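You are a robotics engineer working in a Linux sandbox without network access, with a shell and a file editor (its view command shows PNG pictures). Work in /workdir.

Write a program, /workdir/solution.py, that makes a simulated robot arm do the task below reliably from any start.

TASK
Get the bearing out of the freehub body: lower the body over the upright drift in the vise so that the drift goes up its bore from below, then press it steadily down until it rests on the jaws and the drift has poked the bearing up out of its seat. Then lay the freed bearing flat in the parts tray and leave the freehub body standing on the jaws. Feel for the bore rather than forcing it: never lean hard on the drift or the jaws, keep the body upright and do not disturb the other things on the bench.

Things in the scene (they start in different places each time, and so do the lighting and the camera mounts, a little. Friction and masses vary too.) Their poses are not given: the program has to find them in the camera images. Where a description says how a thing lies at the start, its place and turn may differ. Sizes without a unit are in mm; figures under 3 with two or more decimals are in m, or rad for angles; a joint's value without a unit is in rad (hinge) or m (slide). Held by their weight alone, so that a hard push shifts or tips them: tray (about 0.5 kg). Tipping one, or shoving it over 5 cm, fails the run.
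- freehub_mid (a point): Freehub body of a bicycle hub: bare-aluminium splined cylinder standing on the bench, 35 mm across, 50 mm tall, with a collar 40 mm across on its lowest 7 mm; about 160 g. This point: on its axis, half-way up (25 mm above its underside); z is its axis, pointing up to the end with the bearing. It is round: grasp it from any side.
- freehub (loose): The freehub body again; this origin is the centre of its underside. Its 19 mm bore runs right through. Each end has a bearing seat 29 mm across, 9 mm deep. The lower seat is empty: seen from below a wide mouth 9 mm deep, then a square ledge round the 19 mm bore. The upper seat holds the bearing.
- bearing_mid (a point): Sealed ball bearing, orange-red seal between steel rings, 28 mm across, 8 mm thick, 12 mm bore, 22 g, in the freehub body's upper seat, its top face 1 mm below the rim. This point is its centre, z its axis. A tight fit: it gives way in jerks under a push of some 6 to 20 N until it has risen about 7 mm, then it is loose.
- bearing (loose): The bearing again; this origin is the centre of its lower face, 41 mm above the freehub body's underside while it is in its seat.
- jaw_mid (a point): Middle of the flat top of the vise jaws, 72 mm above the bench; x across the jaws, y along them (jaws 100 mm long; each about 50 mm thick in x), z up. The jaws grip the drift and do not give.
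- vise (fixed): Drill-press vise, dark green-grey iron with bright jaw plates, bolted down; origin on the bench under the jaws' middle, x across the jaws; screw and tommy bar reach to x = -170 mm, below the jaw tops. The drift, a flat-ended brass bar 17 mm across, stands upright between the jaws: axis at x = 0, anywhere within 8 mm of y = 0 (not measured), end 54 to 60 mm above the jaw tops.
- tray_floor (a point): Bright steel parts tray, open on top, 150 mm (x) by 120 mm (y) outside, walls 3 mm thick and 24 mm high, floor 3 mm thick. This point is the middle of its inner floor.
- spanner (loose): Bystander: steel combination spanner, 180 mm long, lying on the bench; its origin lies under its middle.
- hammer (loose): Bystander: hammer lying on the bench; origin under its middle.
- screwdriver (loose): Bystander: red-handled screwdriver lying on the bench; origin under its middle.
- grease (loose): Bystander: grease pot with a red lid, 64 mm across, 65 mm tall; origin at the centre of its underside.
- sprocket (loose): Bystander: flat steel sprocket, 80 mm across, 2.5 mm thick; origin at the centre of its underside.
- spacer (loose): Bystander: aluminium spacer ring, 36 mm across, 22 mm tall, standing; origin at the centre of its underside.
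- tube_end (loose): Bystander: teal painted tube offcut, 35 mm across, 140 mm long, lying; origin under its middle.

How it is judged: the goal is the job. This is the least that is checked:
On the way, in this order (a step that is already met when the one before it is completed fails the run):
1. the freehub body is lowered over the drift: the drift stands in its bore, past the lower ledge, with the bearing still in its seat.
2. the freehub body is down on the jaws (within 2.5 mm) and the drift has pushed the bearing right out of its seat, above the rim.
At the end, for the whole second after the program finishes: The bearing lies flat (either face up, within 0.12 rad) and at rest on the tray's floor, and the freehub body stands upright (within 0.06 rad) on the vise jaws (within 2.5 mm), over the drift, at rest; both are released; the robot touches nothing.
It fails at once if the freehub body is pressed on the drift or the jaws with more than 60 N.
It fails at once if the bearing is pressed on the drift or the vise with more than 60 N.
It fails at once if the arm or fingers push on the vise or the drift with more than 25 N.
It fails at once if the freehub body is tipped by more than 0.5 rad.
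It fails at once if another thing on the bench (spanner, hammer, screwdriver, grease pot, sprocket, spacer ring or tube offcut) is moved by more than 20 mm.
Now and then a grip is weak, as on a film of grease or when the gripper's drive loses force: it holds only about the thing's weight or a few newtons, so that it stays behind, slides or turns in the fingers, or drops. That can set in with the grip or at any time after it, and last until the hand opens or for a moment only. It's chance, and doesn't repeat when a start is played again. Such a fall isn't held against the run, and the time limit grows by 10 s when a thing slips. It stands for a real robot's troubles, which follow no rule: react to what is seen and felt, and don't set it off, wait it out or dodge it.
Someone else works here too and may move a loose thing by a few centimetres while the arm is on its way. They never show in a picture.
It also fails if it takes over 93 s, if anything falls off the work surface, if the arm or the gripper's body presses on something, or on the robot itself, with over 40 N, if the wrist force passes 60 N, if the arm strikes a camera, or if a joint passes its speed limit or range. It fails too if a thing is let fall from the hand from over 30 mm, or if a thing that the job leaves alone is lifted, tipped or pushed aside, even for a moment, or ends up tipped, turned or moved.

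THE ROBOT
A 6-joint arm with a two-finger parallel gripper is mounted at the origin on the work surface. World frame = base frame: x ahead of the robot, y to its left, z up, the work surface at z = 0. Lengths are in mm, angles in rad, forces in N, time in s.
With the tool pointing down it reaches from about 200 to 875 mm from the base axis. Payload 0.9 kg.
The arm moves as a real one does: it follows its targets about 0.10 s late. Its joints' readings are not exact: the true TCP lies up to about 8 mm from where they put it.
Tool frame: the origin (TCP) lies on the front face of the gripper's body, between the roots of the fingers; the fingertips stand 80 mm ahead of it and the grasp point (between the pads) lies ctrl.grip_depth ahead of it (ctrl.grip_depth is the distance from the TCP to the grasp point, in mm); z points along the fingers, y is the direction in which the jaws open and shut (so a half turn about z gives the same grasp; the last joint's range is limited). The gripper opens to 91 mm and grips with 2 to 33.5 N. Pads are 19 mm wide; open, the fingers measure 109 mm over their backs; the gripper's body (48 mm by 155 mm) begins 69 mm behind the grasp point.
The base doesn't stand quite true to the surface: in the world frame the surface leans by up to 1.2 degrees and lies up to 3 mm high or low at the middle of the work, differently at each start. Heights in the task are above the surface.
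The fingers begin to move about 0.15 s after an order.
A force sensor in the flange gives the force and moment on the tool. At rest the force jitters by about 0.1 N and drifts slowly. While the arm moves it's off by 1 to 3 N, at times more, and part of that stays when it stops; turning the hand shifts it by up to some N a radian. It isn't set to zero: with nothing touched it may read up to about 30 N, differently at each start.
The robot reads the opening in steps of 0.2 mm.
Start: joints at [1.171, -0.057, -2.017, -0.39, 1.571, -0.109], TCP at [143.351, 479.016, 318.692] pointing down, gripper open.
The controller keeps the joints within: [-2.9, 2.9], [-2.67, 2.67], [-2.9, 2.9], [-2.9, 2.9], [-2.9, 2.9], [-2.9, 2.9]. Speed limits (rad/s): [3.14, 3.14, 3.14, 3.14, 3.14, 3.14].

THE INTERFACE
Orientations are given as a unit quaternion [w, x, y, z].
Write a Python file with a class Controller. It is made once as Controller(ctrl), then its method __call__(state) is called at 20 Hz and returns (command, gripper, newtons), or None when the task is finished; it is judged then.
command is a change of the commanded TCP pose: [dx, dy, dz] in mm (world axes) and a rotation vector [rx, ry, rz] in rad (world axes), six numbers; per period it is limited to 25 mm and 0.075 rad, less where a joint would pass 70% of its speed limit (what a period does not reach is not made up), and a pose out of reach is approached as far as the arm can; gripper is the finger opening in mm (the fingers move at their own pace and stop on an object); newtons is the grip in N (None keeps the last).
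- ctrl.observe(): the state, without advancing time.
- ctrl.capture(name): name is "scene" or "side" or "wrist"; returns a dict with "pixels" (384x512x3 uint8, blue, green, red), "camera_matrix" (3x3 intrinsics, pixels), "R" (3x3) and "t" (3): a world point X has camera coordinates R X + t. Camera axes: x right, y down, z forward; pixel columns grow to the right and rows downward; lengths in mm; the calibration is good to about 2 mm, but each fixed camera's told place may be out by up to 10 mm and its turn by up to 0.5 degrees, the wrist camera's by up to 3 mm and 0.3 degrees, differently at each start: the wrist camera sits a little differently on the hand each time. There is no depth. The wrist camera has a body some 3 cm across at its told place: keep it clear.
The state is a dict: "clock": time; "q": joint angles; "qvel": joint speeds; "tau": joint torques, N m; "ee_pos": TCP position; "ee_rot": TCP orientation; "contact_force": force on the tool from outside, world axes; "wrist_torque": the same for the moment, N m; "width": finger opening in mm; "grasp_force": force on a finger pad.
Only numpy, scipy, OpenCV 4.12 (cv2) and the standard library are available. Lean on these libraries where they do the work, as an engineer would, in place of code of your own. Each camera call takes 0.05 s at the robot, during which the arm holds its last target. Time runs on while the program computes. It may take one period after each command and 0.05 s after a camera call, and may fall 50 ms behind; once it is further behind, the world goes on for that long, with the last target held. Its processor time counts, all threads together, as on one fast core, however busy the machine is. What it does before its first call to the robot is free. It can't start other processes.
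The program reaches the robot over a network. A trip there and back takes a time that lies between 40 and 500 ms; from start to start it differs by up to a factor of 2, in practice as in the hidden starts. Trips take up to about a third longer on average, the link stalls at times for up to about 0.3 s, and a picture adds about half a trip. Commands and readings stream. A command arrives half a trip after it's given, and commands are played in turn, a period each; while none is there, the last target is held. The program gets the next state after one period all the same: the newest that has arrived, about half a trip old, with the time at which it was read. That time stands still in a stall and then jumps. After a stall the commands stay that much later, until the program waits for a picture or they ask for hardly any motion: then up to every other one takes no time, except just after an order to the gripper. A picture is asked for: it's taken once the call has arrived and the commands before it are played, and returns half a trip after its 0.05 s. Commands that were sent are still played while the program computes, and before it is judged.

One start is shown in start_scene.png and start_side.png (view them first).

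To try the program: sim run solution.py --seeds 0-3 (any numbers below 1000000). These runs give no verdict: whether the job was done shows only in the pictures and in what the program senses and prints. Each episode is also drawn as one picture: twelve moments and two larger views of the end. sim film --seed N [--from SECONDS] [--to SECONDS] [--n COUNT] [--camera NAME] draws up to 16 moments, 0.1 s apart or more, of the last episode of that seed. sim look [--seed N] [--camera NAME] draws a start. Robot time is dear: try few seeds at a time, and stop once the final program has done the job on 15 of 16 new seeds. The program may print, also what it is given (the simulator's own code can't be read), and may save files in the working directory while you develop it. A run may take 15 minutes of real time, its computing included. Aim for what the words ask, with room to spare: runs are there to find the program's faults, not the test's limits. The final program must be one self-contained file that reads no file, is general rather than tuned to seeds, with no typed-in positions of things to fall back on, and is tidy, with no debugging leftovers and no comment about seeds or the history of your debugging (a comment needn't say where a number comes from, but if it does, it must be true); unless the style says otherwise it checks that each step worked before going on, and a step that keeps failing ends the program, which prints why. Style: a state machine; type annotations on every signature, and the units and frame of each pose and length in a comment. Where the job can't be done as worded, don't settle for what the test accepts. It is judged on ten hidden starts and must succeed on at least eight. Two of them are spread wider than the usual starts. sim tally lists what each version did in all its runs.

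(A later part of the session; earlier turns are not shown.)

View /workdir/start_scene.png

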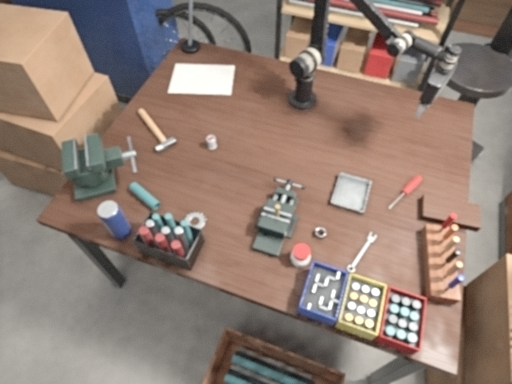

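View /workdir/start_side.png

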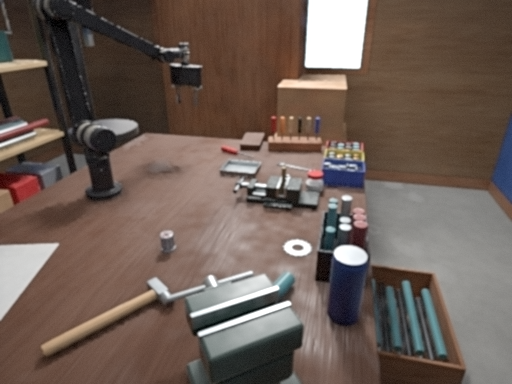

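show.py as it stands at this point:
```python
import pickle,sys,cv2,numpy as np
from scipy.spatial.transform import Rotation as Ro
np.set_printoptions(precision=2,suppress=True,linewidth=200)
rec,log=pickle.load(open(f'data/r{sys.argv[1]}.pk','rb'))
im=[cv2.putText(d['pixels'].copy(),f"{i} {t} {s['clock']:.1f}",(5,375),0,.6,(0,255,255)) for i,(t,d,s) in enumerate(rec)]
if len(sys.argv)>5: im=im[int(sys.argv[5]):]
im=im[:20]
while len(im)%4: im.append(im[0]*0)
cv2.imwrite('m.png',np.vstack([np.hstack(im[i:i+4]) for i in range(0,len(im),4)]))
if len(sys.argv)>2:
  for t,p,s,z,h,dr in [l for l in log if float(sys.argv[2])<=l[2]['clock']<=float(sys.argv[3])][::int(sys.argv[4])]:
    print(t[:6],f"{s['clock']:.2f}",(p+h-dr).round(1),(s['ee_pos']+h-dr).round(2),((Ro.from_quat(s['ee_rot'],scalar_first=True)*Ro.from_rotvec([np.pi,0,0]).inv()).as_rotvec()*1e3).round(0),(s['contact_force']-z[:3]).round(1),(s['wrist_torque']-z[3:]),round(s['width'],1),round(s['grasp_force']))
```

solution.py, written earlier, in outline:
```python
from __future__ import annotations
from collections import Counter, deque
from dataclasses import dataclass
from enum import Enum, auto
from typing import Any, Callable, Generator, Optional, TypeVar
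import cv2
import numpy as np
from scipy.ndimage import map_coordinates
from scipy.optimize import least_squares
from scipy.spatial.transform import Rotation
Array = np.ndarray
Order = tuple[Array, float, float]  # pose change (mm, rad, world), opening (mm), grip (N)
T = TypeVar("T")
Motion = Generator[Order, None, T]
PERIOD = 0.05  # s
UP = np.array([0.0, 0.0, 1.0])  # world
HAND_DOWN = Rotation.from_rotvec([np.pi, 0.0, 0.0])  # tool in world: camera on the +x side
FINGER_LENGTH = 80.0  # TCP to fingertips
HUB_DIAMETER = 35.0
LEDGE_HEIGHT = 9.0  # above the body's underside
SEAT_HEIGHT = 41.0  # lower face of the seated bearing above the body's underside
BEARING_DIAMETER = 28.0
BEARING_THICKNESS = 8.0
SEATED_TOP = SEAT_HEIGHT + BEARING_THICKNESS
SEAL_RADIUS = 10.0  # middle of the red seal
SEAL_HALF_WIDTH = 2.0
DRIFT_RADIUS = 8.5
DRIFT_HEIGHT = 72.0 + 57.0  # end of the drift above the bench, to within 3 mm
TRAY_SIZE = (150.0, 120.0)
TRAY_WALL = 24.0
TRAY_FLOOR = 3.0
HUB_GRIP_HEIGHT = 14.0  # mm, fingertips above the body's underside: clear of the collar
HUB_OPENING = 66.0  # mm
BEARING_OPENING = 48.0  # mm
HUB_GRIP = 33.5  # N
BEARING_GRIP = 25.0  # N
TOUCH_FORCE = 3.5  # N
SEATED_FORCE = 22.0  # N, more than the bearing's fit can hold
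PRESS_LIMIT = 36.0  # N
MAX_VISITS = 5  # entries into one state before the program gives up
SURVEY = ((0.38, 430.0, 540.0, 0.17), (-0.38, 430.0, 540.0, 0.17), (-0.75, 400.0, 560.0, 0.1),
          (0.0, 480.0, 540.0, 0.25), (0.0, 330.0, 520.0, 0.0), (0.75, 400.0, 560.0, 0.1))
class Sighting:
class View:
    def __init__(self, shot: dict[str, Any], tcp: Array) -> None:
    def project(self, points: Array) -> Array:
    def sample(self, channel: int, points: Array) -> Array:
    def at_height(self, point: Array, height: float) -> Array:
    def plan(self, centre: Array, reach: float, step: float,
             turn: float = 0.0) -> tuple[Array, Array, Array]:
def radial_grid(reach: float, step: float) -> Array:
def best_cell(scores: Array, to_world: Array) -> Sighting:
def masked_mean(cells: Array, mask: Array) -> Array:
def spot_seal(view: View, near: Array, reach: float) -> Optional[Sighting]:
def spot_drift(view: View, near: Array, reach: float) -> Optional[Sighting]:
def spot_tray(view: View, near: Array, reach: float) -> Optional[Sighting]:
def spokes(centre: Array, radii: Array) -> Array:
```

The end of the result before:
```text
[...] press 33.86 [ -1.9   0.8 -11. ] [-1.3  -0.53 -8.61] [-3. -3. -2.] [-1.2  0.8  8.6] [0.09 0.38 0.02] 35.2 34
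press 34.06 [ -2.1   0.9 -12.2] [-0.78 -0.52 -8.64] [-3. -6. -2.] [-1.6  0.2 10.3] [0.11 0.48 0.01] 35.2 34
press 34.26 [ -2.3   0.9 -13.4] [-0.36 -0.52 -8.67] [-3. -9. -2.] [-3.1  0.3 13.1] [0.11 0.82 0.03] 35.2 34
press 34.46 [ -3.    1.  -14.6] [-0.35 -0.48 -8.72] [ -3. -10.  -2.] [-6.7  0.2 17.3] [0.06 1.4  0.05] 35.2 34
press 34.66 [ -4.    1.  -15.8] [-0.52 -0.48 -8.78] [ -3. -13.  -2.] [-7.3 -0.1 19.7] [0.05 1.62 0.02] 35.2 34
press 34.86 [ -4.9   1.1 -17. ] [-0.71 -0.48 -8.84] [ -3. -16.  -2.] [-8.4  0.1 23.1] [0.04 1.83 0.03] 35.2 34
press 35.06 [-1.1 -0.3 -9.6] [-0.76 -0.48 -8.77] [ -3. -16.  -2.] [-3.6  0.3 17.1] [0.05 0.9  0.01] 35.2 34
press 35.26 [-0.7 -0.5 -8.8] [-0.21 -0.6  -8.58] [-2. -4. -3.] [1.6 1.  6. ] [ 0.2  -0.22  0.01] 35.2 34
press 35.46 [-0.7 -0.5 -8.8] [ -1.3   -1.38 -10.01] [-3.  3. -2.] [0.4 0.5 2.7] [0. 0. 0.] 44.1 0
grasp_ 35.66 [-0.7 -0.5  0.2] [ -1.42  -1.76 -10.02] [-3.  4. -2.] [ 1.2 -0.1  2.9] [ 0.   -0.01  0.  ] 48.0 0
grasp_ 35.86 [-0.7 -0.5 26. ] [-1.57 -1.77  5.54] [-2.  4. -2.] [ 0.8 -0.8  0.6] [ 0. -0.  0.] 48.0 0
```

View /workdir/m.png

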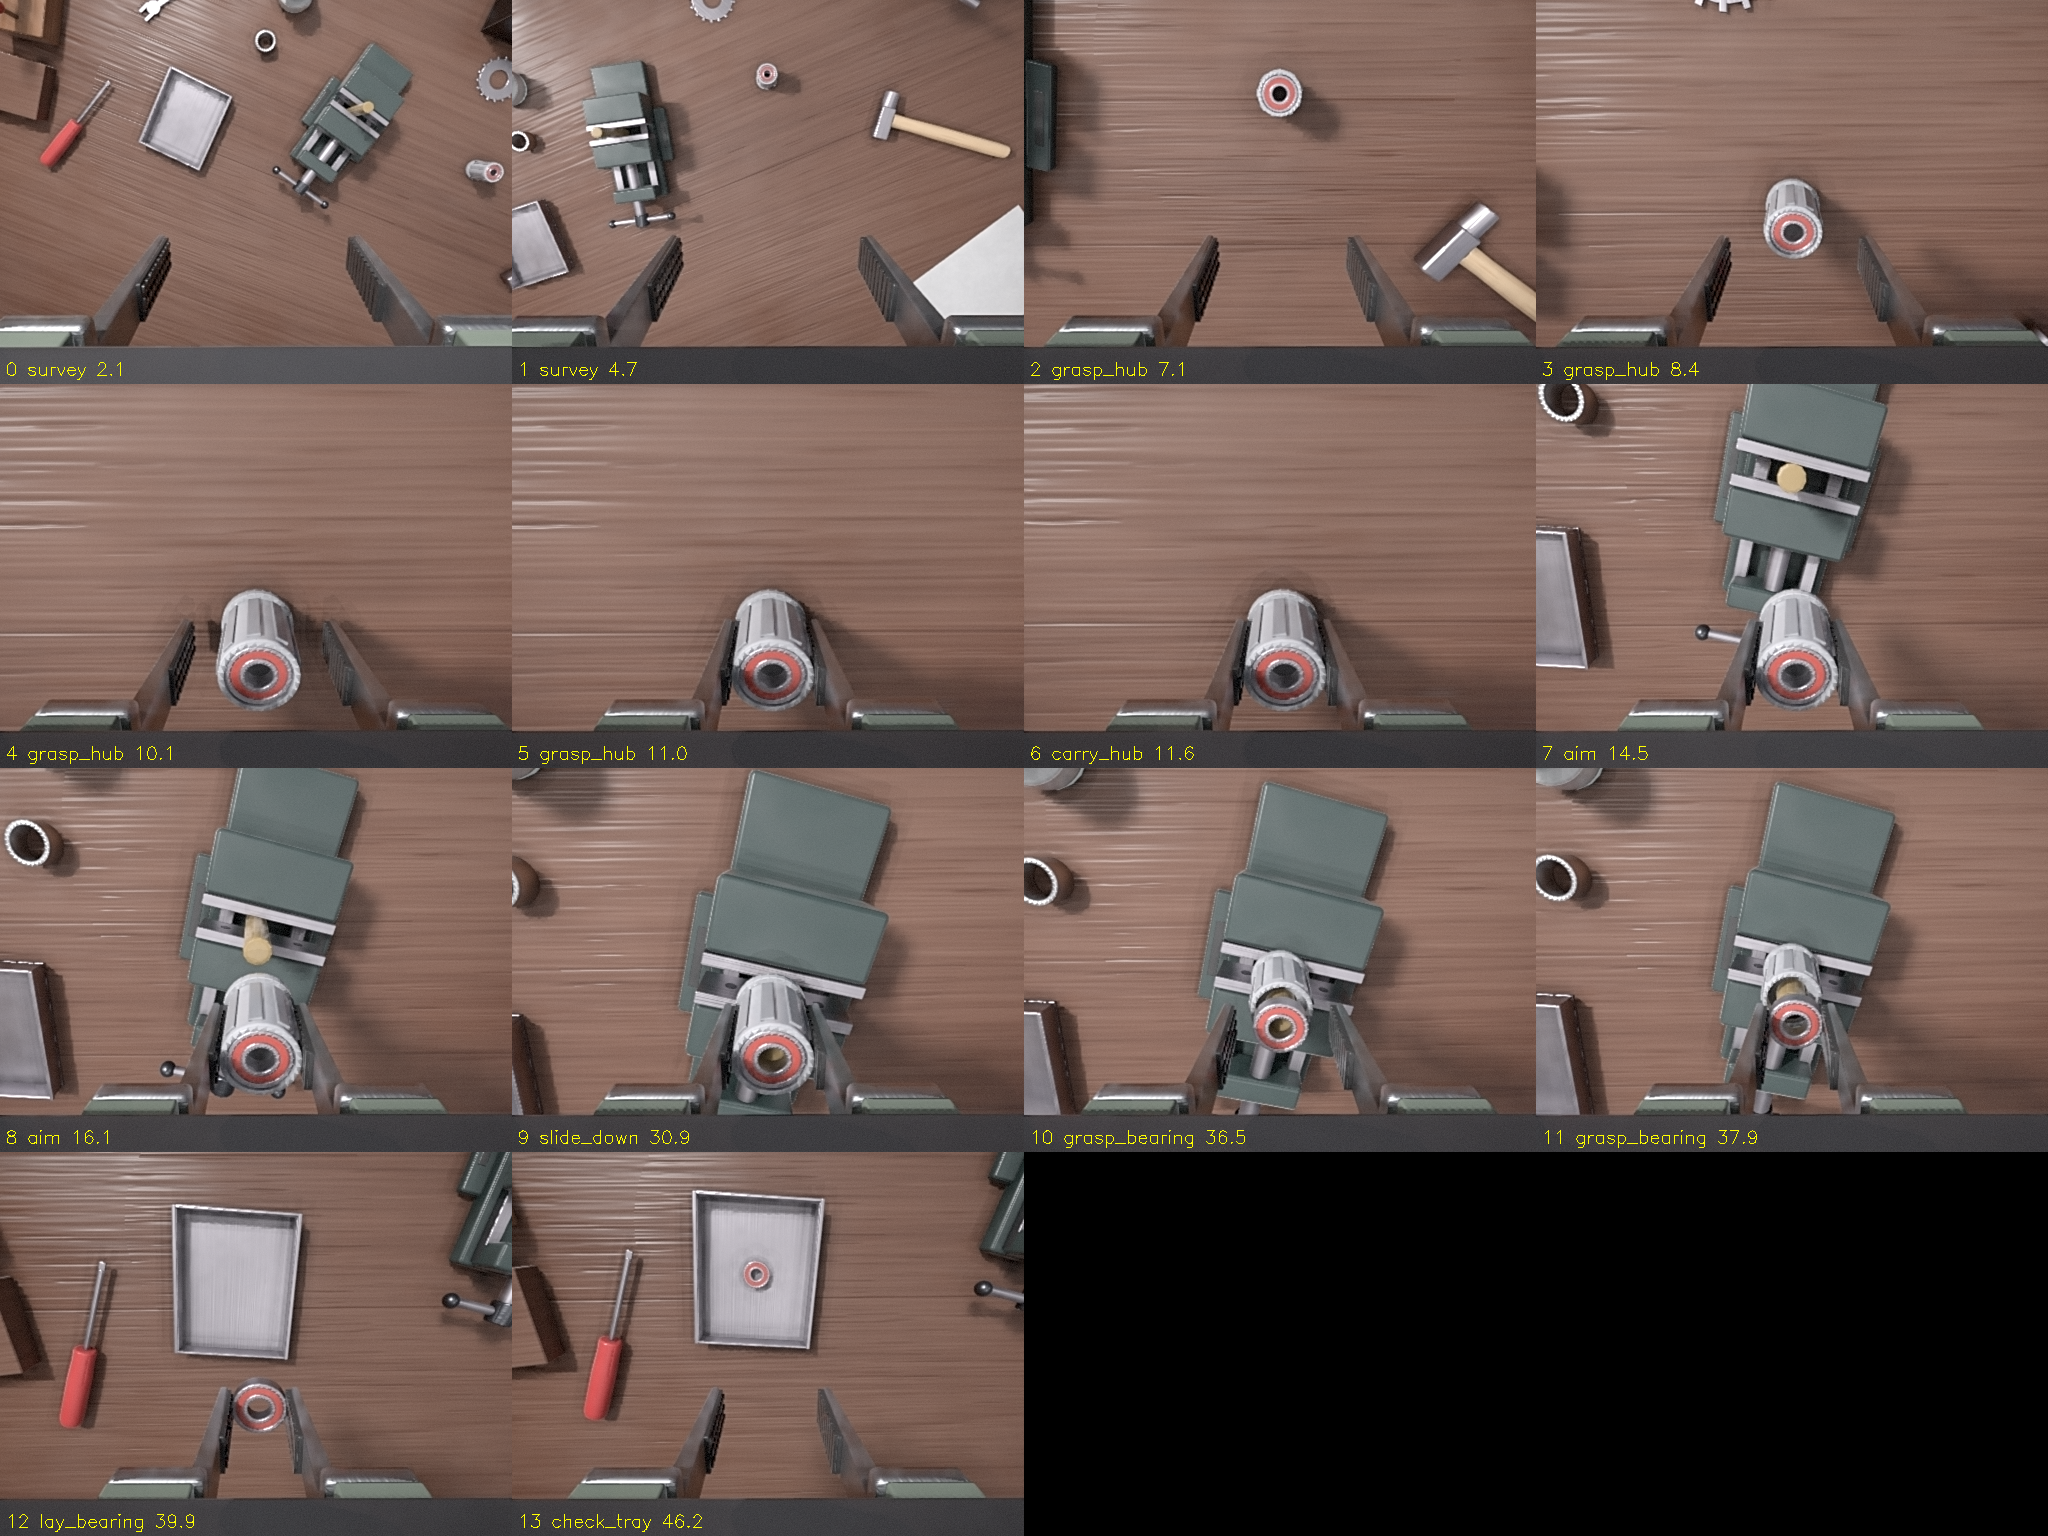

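```bash
cd /workdir; cat > an.py <<'E'
from solution import *
import pickle,sys
np.set_printoptions(precision=2,suppress=True,linewidth=200)
for id in sys.argv[1:]:
    rec,log=pickle.load(open(f'data/r{id}.pk','rb'));print(id)
    V=[(t,View(d,s['ee_pos']),s) for t,d,s in rec]
    def at(c): return [l for l in log if l[2]['clock']<=c][-1]
    G=[x for x in V if x[0]=='grasp_hub'];l=at(G[-1][2]['clock']+.3);top=G[-1][1].tcp+l[4]
    S=[(v,measure_seal(v,top,60)) for t,v,s in G]
    for v,p in S: print('  hub',p,'eye',v.eye-top)
    print('  tri',triangulate([S[0],S[2]]),triangulate(S[:2]),triangulate(S[1:3]))
    dr=log[-1][5]
    S=[]
    for t,v,s in V:
        if t in('aim','carry_hub','slide_down'): print('  held',t,measure_seal(v,v.tcp+l[4],14)-v.tcp,'res',v.tcp-at(s['clock'])[1], (Rotation.from_quat(s['ee_rot'],scalar_first=True)*HAND_DOWN.inv()).as_rotvec()*1e3)
        if t=='aim': S.append((v,measure_drift(v,dr,30)))
    print('  drift',[s[1] for s in S],triangulate(S),dr)
    for t,v,s in V:
        if t in('slide_down','grasp_bearing'): print('  bearing-drift',t,measure_seal(v,dr+[0,0,8],20)-dr)
    c=[l for l in log if l[0] in('press','slide_down') and l[2]['contact_force'][2]-l[3][2]>5][0];print('  contact',c[2]['ee_pos']+c[4]-c[5])
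E
python3 an.py 42248 42961 44351; python3 show.py 42961 17.5 28 3;  python3 show.py 42961 33.5 36.5 3
```

```text
42248
  hub [594.   223.66  52.54] eye [ -0.88   0.03 254.89]
  hub [593.74 222.86  53.6 ] eye [ 79.24   2.81 173.25]
  hub [594.15 222.76  54.12] eye [ 79.12   1.22 114.02]
  hub [594.3  223.31  54.2 ] eye [ 79.2    0.85 114.08]
  tri [594.   223.21  53.92] [594.01 223.26  54.23] [593.62 222.8   53.35]
  held carry_hub [  0.33   1.19 -44.48] res [-0.27  0.03 -0.41] [ 0.38  1.04 -0.12]
  held aim [  0.28   1.18 -44.53] res [-0.04  0.03  0.19] [-0.23 -0.37  0.21]
  held aim [  0.29   1.16 -44.52] res [-0.03 -0.03 -0.01] [-0.24  0.11 -0.09]
  held slide_down [  0.21   1.2  -44.6 ] res [ 0.82 -0.13  1.49] [-0.69 -3.73 -0.1 ]
  drift [array([482.89, -57.39, 135.11]), array([482.88, -57.64, 135.11])] [482.88 -57.51 135.11] [482.88 -57.64 135.11]
  bearing-drift slide_down [ 0.75 -0.09  8.11]
  bearing-drift grasp_bearing [-1.34 -1.01  8.35]
  bearing-drift grasp_bearing [-2.22  0.39 17.45]
  contact [ 0.77 -0.1   8.09]
42961
  hub [ 501.06 -358.32   46.37] eye [  0.52   1.25 261.67]
  hub [ 500.6  -357.87   46.94] eye [ 80.09   2.04 173.92]
  hub [ 500.71 -357.68   47.34] eye [ 79.62   2.81 114.16]
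  hub [ 500.7  -358.91   47.4 ] eye [ 79.67   2.95 114.13]
  tri [ 501.05 -358.     47.82] [ 501.06 -358.09   47.92] [ 500.91 -357.77   47.62]
  held carry_hub [ -0.03  -0.99 -44.74] res [-0.23  0.4  -0.67] [ 0.94  1.11 -0.03]
  held aim [  0.09  -1.18 -44.54] res [-0.    0.04  0.1 ] [-0.09 -0.2   0.06]
  held aim [  0.07  -1.18 -44.56] res [-0.01  0.03 -0.03] [ 0.1   0.13 -0.29]
  held slide_down [ -0.09  -1.16 -44.66] res [ 0.5  -0.22  0.93] [-0.98 -2.27  1.39]
  drift [array([ 416.81, -115.05,  132.66]), array([ 416.81, -114.99,  132.66])] [ 416.81 -115.02  132.66] [ 416.8  -115.    132.66]
  bearing-drift slide_down [ 0.34 -0.2   7.53]
  bearing-drift grasp_bearing [-1.68  0.78  7.6 ]
  bearing-drift grasp_bearing [-2.52 -0.26 16.72]
  contact [ 0.64 -0.32  7.47]
44351
  hub [ 582.71 -232.63   49.48] eye [  1.79   1.83 259.25]
  hub [ 581.63 -232.87   49.2 ] eye [ 80.85   2.61 174.43]
  hub [ 581.73 -232.96   49.96] eye [ 79.69   2.57 113.82]
  hub [ 581.66 -233.66   49.97] eye [ 79.68   2.59 113.81]
  tri [ 582.72 -232.78   51.37] [ 582.72 -232.74   51.55] [ 582.47 -232.9    51.02]
  held carry_hub [ -0.13  -0.78 -44.44] res [-0.36  0.22 -0.7 ] [ 0.62  1.38 -0.17]
  held aim [ -0.11  -0.93 -44.59] res [-0.02  0.32  0.37] [ 0.08 -0.58  0.5 ]
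  held aim [ -0.07  -0.83 -44.48] res [-0.06  1.27 -0.04] [2.08 0.18 1.57]
  held slide_down [ -0.06  -1.2  -44.4 ] res [-0.09 -1.48 -0.23] [-2.84  0.59 -1.91]
  drift [array([584.71,  49.56, 132.07]), array([584.71,  49.33, 132.07])] [584.71  49.45 132.08] [584.71  49.34 132.07]
  bearing-drift slide_down [-1.75 -0.96  6.48]
  bearing-drift grasp_bearing [-2.71 -0.05  5.53]
  bearing-drift grasp_bearing [-3.23 -2.16 15.1 ]
  contact [-0.79 -0.63  5.9 ]
aim 17.53 [-29.7  -2.9  64. ] [-29.69  -2.82  63.96] [ 0.  0. -0.] [-0.3  0.2 -3.4] [0.02 0.   0.  ] 35.4 33
aim 17.80 [-20.5  -2.   59.3] [-28.87  -2.89  60.15] [-1.  1.  1.] [-1.2 -0.1 -2.3] [ 0.03  0.02 -0.01] 35.4 33
aim 17.95 [-4.3 -0.4 57.5] [-18.66  -2.81  59.1 ] [-4.  2. -1.] [-0.9 -0.2 -2.1] [ 0.01  0.04 -0.  ] 35.4 33
feel_f 18.10 [-0. -0. 57.] [-3.75  0.15 57.62] [ 3. -2.  1.] [ 1.   2.4 -3. ] [ 0.18 -0.14 -0.  ] 35.4 33
feel_f 18.25 [-0. -0. 57.] [ 0.02  0.44 56.96] [ 2. -0.  1.] [ 0.2  0.9 -1.2] [-0.01 -0.01 -0.01] 35.4 33
feel_f 18.40 [-0. -0. 57.] [ 0.09  0.32 56.94] [ 1. -0.  1.] [ 0.   1.1 -1.8] [-0.01 -0.    0.02] 35.4 33
feel_f 18.55 [-0.  -0.  55.8] [ 0.1   0.25 56.96] [ 0. -0.  1.] [-0.7  0.6 -0.6] [0.01 0.01 0.01] 35.4 33
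feel_f 18.70 [-0. -0. 54.] [ 0.73 -0.05 56.59] [-1. -2.  1.] [-0.2 -0.8 -0.1] [-0.01  0.03  0.01] 35.4 33
feel_f 18.85 [-0.  -0.  52.2] [ 0.82 -0.1  54.9 ] [-1. -2.  1.] [ 0.5 -0.1 -0.6] [0.01 0.   0.02] 35.4 33
feel_f 19.00 [-0.  -0.  50.4] [ 0.41  0.06 52.5 ] [-0. -1.  1.] [-0.3 -0.  -1. ] [ 0.    0.02 -0.01] 35.4 33
feel_f 19.15 [-0.  -0.  48.6] [ 0.22  0.13 50.43] [-0. -0.  1.] [-0.1 -0.2 -0.5] [0.02 0.   0.  ] 35.4 33
feel_f 19.30 [-0.  -0.  46.8] [ 0.13  0.16 48.52] [-0. -0.  1.] [ 0.4 -0.2 -0.3] [-0.    0.02  0.01] 35.4 33
feel_f 19.45 [-0. -0. 45.] [ 0.07  0.09 46.67] [-0. -0.  1.] [ 0.7 -0.2 -0.8] [0.   0.   0.02] 35.4 33
feel_f 19.60 [-0.  -0.  43.2] [ 0.04  0.02 44.85] [-0. -0.  0.] [-0.6 -0.4 -0.3] [0.   0.01 0.  ] 35.4 33
feel_f 19.75 [-0.  -0.  41.4] [ 0.02 -0.01 43.05] [-0. -0.  0.] [ 0.1 -0.7 -0.5] [0.02 0.01 0.01] 35.4 33
feel_f 19.90 [-0.  -0.  39.6] [ 0.02 -0.02 41.24] [-0. -0.  0.] [-0.2 -0.1 -1. ] [ 0.04 -0.    0.  ] 35.4 33
feel_f 20.05 [-0.  -0.  37.8] [ 0.01 -0.01 39.44] [-0. -0.  0.] [-0.1 -0.8 -0.9] [0.02 0.02 0.  ] 35.4 33
feel_f 20.20 [-0. -0. 36.] [ 0.01 -0.02 37.64] [-0. -0.  0.] [-0.4 -0.3 -0.9] [0.02 0.03 0.01] 35.4 33
feel_f 20.35 [-0.  -0.  34.2] [ 0.02 -0.02 35.84] [-0. -0.  0.] [-0.1 -1.  -0.8] [0.03 0.02 0.  ] 35.4 33
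feel_f 20.50 [-0. -0. 33.] [ 0.02 -0.02 34.04] [-0. -0.  0.] [ 0.2 -0.3 -0.7] [0.01 0.03 0.01] 35.4 33
slide_ 20.65 [-0.  -0.  31.2] [ 0.01 -0.01 32.98] [-0. -0.  0.] [ 0.  -0.4 -0.7] [0.03 0.02 0.01] 35.4 33
slide_ 20.80 [-0.  -0.  28.5] [ 0.04 -0.03 30.97] [-0. -0.  0.] [ 0.  -0.8 -0.4] [0.02 0.01 0.02] 35.4 33
slide_ 20.95 [-0.  -0.  25.8] [-0.   -0.01 28.22] [-0.  0.  0.] [ 0.1 -0.5 -0.6] [ 0.01  0.02 -0.  ] 35.4 33
slide_ 21.10 [-0.  -0.  23.1] [ 0.01 -0.02 25.53] [-0.  0.  0.] [ 0.6  0.6 -0.7] [0.   0.03 0.01] 35.4 33
slide_ 21.25 [-0.  -0.  20.4] [ 0.01 -0.02 22.83] [-0. -0.  0.] [-0.5 -0.2 -0.7] [ 0.01  0.01 -0.01] 35.4 33
slide_ 21.40 [-0.  -0.  17.7] [ 0.01 -0.02 20.14] [-0. -0.  0.] [ 0.2 -0.6 -1.1] [0.04 0.01 0.01] 35.4 33
slide_ 21.55 [-0. -0. 15.] [ 0.02 -0.02 17.45] [-0. -0.  0.] [ 0.3 -0.5 -0.5] [0.   0.02 0.  ] 35.4 33
slide_ 21.70 [-0.  -0.  12.3] [ 0.02 -0.02 14.74] [-0. -0.  0.] [ 0.  -0.8  0.4] [0.   0.01 0.02] 35.4 33
slide_ 21.85 [-0.  -0.  11.1] [-0.03 -0.   12.29] [0. 0. 0.] [ 0.1 -1.5 -0.8] [0.02 0.02 0.01] 35.4 33
slide_ 22.00 [-0.  -0.   9.9] [ 0.02 -0.02 11.01] [-0. -0.  0.] [ 0.6 -1.5 -0.5] [0.01 0.02 0.02] 35.4 33
slide_ 22.15 [-0.  -0.   8.7] [ 0.03 -0.02  9.82] [-0. -0.  0.] [ 0.1 -0.6  0. ] [0.01 0.02 0.01] 35.4 33
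slide_ 22.30 [-0.  -0.   7.5] [ 0.02 -0.02  8.61] [-0. -0.  0.] [ 0.4 -0.2 -0.2] [0.   0.02 0.01] 35.4 33
slide_ 22.45 [-0.  -0.   6.7] [ 0.19 -0.09  7.67] [-0. -1.  0.] [-0.3 -1.   1.1] [0.07 0.03 0.  ] 35.4 33
press 22.72 [-0.2  0.   5.7] [ 0.5  -0.27  7.5 ] [-1. -3.  1.] [-0.6 -0.8  3.5] [0.09 0.12 0.01] 35.4 33
press 22.87 [-0.2  0.   4.8] [ 0.68 -0.34  7.09] [-2. -4.  1.] [-1.1 -0.4  6. ] [0.15 0.25 0.01] 35.4 33
press 23.02 [-0.3  0.1  3.9] [ 0.61 -0.31  5.94] [-1. -3. -1.] [ 0.9 -0.8  4.5] [-0.04 -0.11 -0.01] 35.4 33
press 23.17 [-0.3  0.1  3. ] [ 0.56 -0.3   4.92] [-1. -3. -1.] [-0.4 -1.2  7.6] [ 0.01  0.07 -0.01] 35.4 33
press 23.32 [-0.3  0.1  2.1] [ 0.46 -0.26  3.87] [-1. -3. -1.] [ 0.5 -1.   7. ] [-0.07 -0.14 -0.01] 35.4 33
press 23.47 [-0.3  0.1  1.2] [ 0.17 -0.18  2.61] [-1. -2. -0.] [ 1.1 -1.9  5.9] [-0.09 -0.17 -0.01] 35.4 33
press 23.62 [-0.2  0.   0.3] [-1.2   0.45 -0.49] [ 2.  4. -0.] [ 2.9 -1.3  0.3] [-0.18 -0.47  0.02] 35.4 33
press 23.77 [-0.  -0.  -0.6] [-1.11  0.43 -1.3 ] [ 2.  4. -0.] [ 0.9 -0.9  0.5] [-0.09 -0.24  0.  ] 35.4 33
press 23.92 [ 0.  -0.  -1.5] [-1.04  0.4  -2.1 ] [2. 4. 0.] [-0.  -0.9  0.8] [-0.01 -0.02  0.01] 35.4 33
press 24.07 [ 0.  -0.  -2.4] [-0.72  0.26 -2.53] [1. 3. 0.] [ 0.  -0.5  0.1] [-0.01  0.01 -0.01] 35.4 33
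press 24.22 [ 0.  -0.  -3.3] [-0.31  0.08 -2.89] [1. 1. 0.] [ 0.5 -0.1  0.4] [0.01 0.02 0.01] 35.4 33
press 24.37 [ 0.  -0.  -4.2] [-0.12 -0.01 -3.52] [0. 1. 0.] [ 0.4 -0.8  0. ] [0.01 0.03 0.02] 35.4 33
press 24.52 [ 0.  -0.  -5.1] [-0.03 -0.04 -4.24] [0. 0. 0.] [-0.  -0.6 -0.1] [0.02 0.02 0.01] 35.4 33
press 24.67 [ 0. -0. -6.] [ 0.   -0.05 -5.09] [0. 0. 0.] [ 0.3 -1.6  0.2] [0.   0.02 0.03] 35.4 33
press 24.82 [ 0.  -0.  -6.9] [ 0.01 -0.06 -5.98] [-0.  0.  0.] [-0.4 -0.9 -0.1] [0.02 0.01 0.  ] 35.4 33
press 24.97 [ 0.  -0.  -7.8] [ 0.02 -0.07 -6.87] [-0. -0.  0.] [ 0.2 -0.8  0. ] [0.01 0.   0.01] 35.4 33
press 25.12 [ 0.  -0.  -8.7] [ 0.02 -0.07 -7.77] [-0. -0.  0.] [ 0.3 -0.6 -0.3] [0.01 0.02 0.01] 35.4 33
press 25.27 [ 0.  -0.  -9.6] [ 0.02 -0.07 -8.67] [-0. -0.  0.] [ 0.4 -0.4 -0.8] [0.04 0.04 0.  ] 35.4 33
press 25.42 [  0.   -0.  -10.5] [ 0.02 -0.07 -9.57] [-0. -0.  0.] [-0.2 -0.6 -0.8] [ 0.01  0.   -0.  ] 35.4 33
press 25.57 [  0.   -0.  -11.4] [  0.03  -0.07 -10.47] [-0. -0.  0.] [-0.3 -0.4  0.5] [ 0.01  0.02 -0.  ] 35.4 33
press 25.72 [  0.   -0.  -12.3] [  0.32  -0.18 -10.91] [-1. -1.  3.] [-0.5 -0.9  1.8] [0.07 0.08 0.01] 35.4 33
press 25.87 [  0.   -0.  -13.2] [  0.8   -0.37 -11.  ] [-1. -4.  2.] [-1.5  0.   6.5] [0.23 0.37 0.03] 35.4 34
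press 26.02 [ -0.3   0.1 -14.1] [  0.92  -0.41 -11.09] [-2. -5.  2.] [-7.6  1.9 14.9] [0.69 1.46 0.03] 35.4 34
press 26.17 [ -0.9   0.4 -15. ] [  0.86  -0.38 -11.15] [-3. -7.  2.] [-9.5  2.3 18.1] [0.88 1.85 0.05] 35.4 34
press 26.32 [ -1.6   0.7 -15.9] [  0.72  -0.31 -11.19] [-4. -9.  2.] [-10.8   2.7  20.4] [0.97 2.01 0.06] 35.4 34
press 26.47 [ -2.2   1.1 -16.8] [  0.58  -0.25 -11.23] [ -5. -11.   2.] [-12.    3.1  23.2] [1.07 2.17 0.05] 35.4 34
press 26.62 [  0.2  -0.1 -12. ] [  0.46  -0.2  -11.24] [ -5. -13.   2.] [-11.6   2.2  22.7] [1.04 2.07 0.06] 35.4 34
press 26.77 [  0.6  -0.2 -11.2] [  0.75  -0.34 -11.02] [-2. -5.  1.] [-1.8 -1.1  6.9] [0.2  0.29 0.  ] 35.4 33
press 26.92 [  0.6  -0.2 -11.2] [  0.89  -0.41 -11.  ] [-1. -2. -0.] [-1.2 -1.3  6.1] [0.1  0.08 0.  ] 35.4 33
press 27.07 [  0.6  -0.2 -11.2] [  0.44  -0.26 -11.56] [ 0.  1. -0.] [-0.4 -1.   1.3] [0.01 0.01 0.01] 46.4 0
grasp_ 27.22 [ 0.6 -0.2 -6.8] [  0.4   -0.24 -11.61] [ 0.  1. -0.] [-0.  -0.7  0.9] [ 0.03 -0.    0.01] 48.0 0
grasp_ 27.37 [ 0.6 -0.2 11.8] [-0.59  0.16 -7.74] [ 2.  5. -0.] [-1.2  0.9  0.3] [0.02 0.03 0.  ] 48.0 0
grasp_ 27.52 [ 0.6 -0.2 30.4] [-0.07 -0.05 10.24] [ 1.  3. -0.] [0.4 0.2 0.2] [0.02 0.   0.  ] 48.0 0
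grasp_ 27.67 [ 0.6 -0.2 34.8] [ 0.39 -0.23 28.5 ] [ 0.  1. -0.] [ 0.5 -0.5  1.5] [0.02 0.02 0.02] 48.0 0
grasp_ 27.82 [ 0.6 -0.2 34.8] [ 0.34 -0.21 34.  ] [0. 1. 0.] [ 0.4 -0.6  0.9] [ 0.01  0.02 -0.  ] 48.0 0
grasp_ 27.97 [ 0.6 -0.2 34.8] [ 0.26 -0.19 34.22] [0. 1. 0.] [ 0.2 -0.4  1.3] [0.02 0.01 0.01] 48.0 0
lay_be 33.54 [ 71.6 496.5 -85.9] [ 71.44 497.57 -77.61] [2. 0. 2.] [-1.  -0.2  1.5] [-0.    0.02  0.  ] 27.1 25
lay_be 33.69 [ 71.6 496.5 -85.9] [ 70.98 497.26 -85.6 ] [1. 1. 2.] [-0.3 -1.2  1.3] [0.03 0.02 0.01] 27.1 25
lay_be 33.84 [ 71.6 496.5 -87.7] [ 71.39 497.16 -85.68] [ 1. -0.  2.] [ 0.1 -0.5  0.1] [0.01 0.02 0.  ] 27.1 25
lay_be 33.99 [ 71.6 496.5 -90.4] [ 71.6  496.86 -87.65] [ 1. -1.  1.] [ 0.8 -0.9 -0.3] [0.01 0.01 0.01] 27.1 25
lay_be 34.14 [ 71.6 496.5 -93.1] [ 71.61 496.59 -90.57] [ 0. -0.  1.] [ 0.5 -0.1  0.2] [0.01 0.01 0.01] 27.1 25
lay_be 34.29 [ 71.6 496.5 -95.8] [ 71.63 496.49 -93.36] [ 0. -0.  0.] [1.  0.  0.3] [0.   0.01 0.01] 27.1 25
lay_be 34.44 [ 71.6 496.5 -98.5] [ 71.63 496.47 -96.07] [ 0. -0.  0.] [0.4 0.2 0.1] [ 0.   -0.    0.01] 27.1 25
lay_be 34.59 [  71.6  496.5 -101.2] [ 71.63 496.46 -98.79] [-0. -0.  0.] [ 0.1  0.9 -0.3] [-0.01 -0.    0.02] 27.1 25
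lay_be 34.74 [  71.6  496.5 -103.9] [  71.62  496.46 -101.49] [-0. -0.  0.] [-0.5  0.2 -0.5] [ 0.  0. -0.] 27.1 25
lay_be 34.89 [  71.6  496.5 -106.6] [  71.62  496.45 -104.2 ] [-0. -0.  0.] [ 0.3 -0.5 -0. ] [ 0.01 -0.    0.01] 27.1 25
lay_be 35.04 [  71.6  496.5 -109.3] [  71.63  496.46 -106.89] [-0. -0.  0.] [ 0.2 -0.2 -0.3] [ 0.01 -0.    0.01] 27.1 25
lay_be 35.19 [  71.6  496.5 -112. ] [  71.63  496.46 -109.59] [-0. -0.  0.] [0.3 0.5 0.3] [ 0.   -0.01 -0.01] 27.1 25
lay_be 35.34 [  71.6  496.5 -114.7] [  71.75  496.54 -111.88] [ 0. -1.  1.] [-0.8 -2.   3.4] [-0.16  0.31  0.06] 27.1 27
lay_be 35.49 [  71.6  496.5 -112.7] [  72.53  497.07 -112.06] [ 4. -5.  1.] [-1.7 -1.7  9.1] [-0.14  0.41  0.04] 27.1 30
lay_be 35.64 [  71.6  496.5 -111.7] [  72.32  496.91 -111.89] [ 2. -3. -2.] [2.  0.8 2.9] [ 0.24 -0.2   0.01] 27.1 26
lay_be 35.79 [  71.6  496.5 -111.7] [  72.43  495.79 -111.79] [-5. -4.  2.] [-0.  -2.3  6.2] [-0.45  0.13  0.02] 31.2 3
lay_be 35.94 [  71.6  496.5 -111.7] [  73.57  494.37 -111.64] [-3. -3. -5.] [ 0.5 -1.4  3.6] [-0.17 -0.02  0.02] 46.6 2
check_ 36.09 [  71.6  496.5 -101. ] [  72.88  494.59 -111.45] [-2.  1. -4.] [ 0.3  0.5 -0.6] [ 0.   -0.08 -0.02] 48.0 0
check_ 36.24 [ 71.6 496.5 -72.2] [  69.15  496.49 -100.69] [-1.  9.  1.] [ 0.2  0.3 -1.2] [-0.  0.  0.] 48.0 0
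check_ 36.39 [ 71.6 496.5 -33.9] [ 68.65 497.28 -71.21] [0. 9. 2.] [ 1.   1.  -1.7] [ 0.04  0.01 -0.  ] 48.0 0
```

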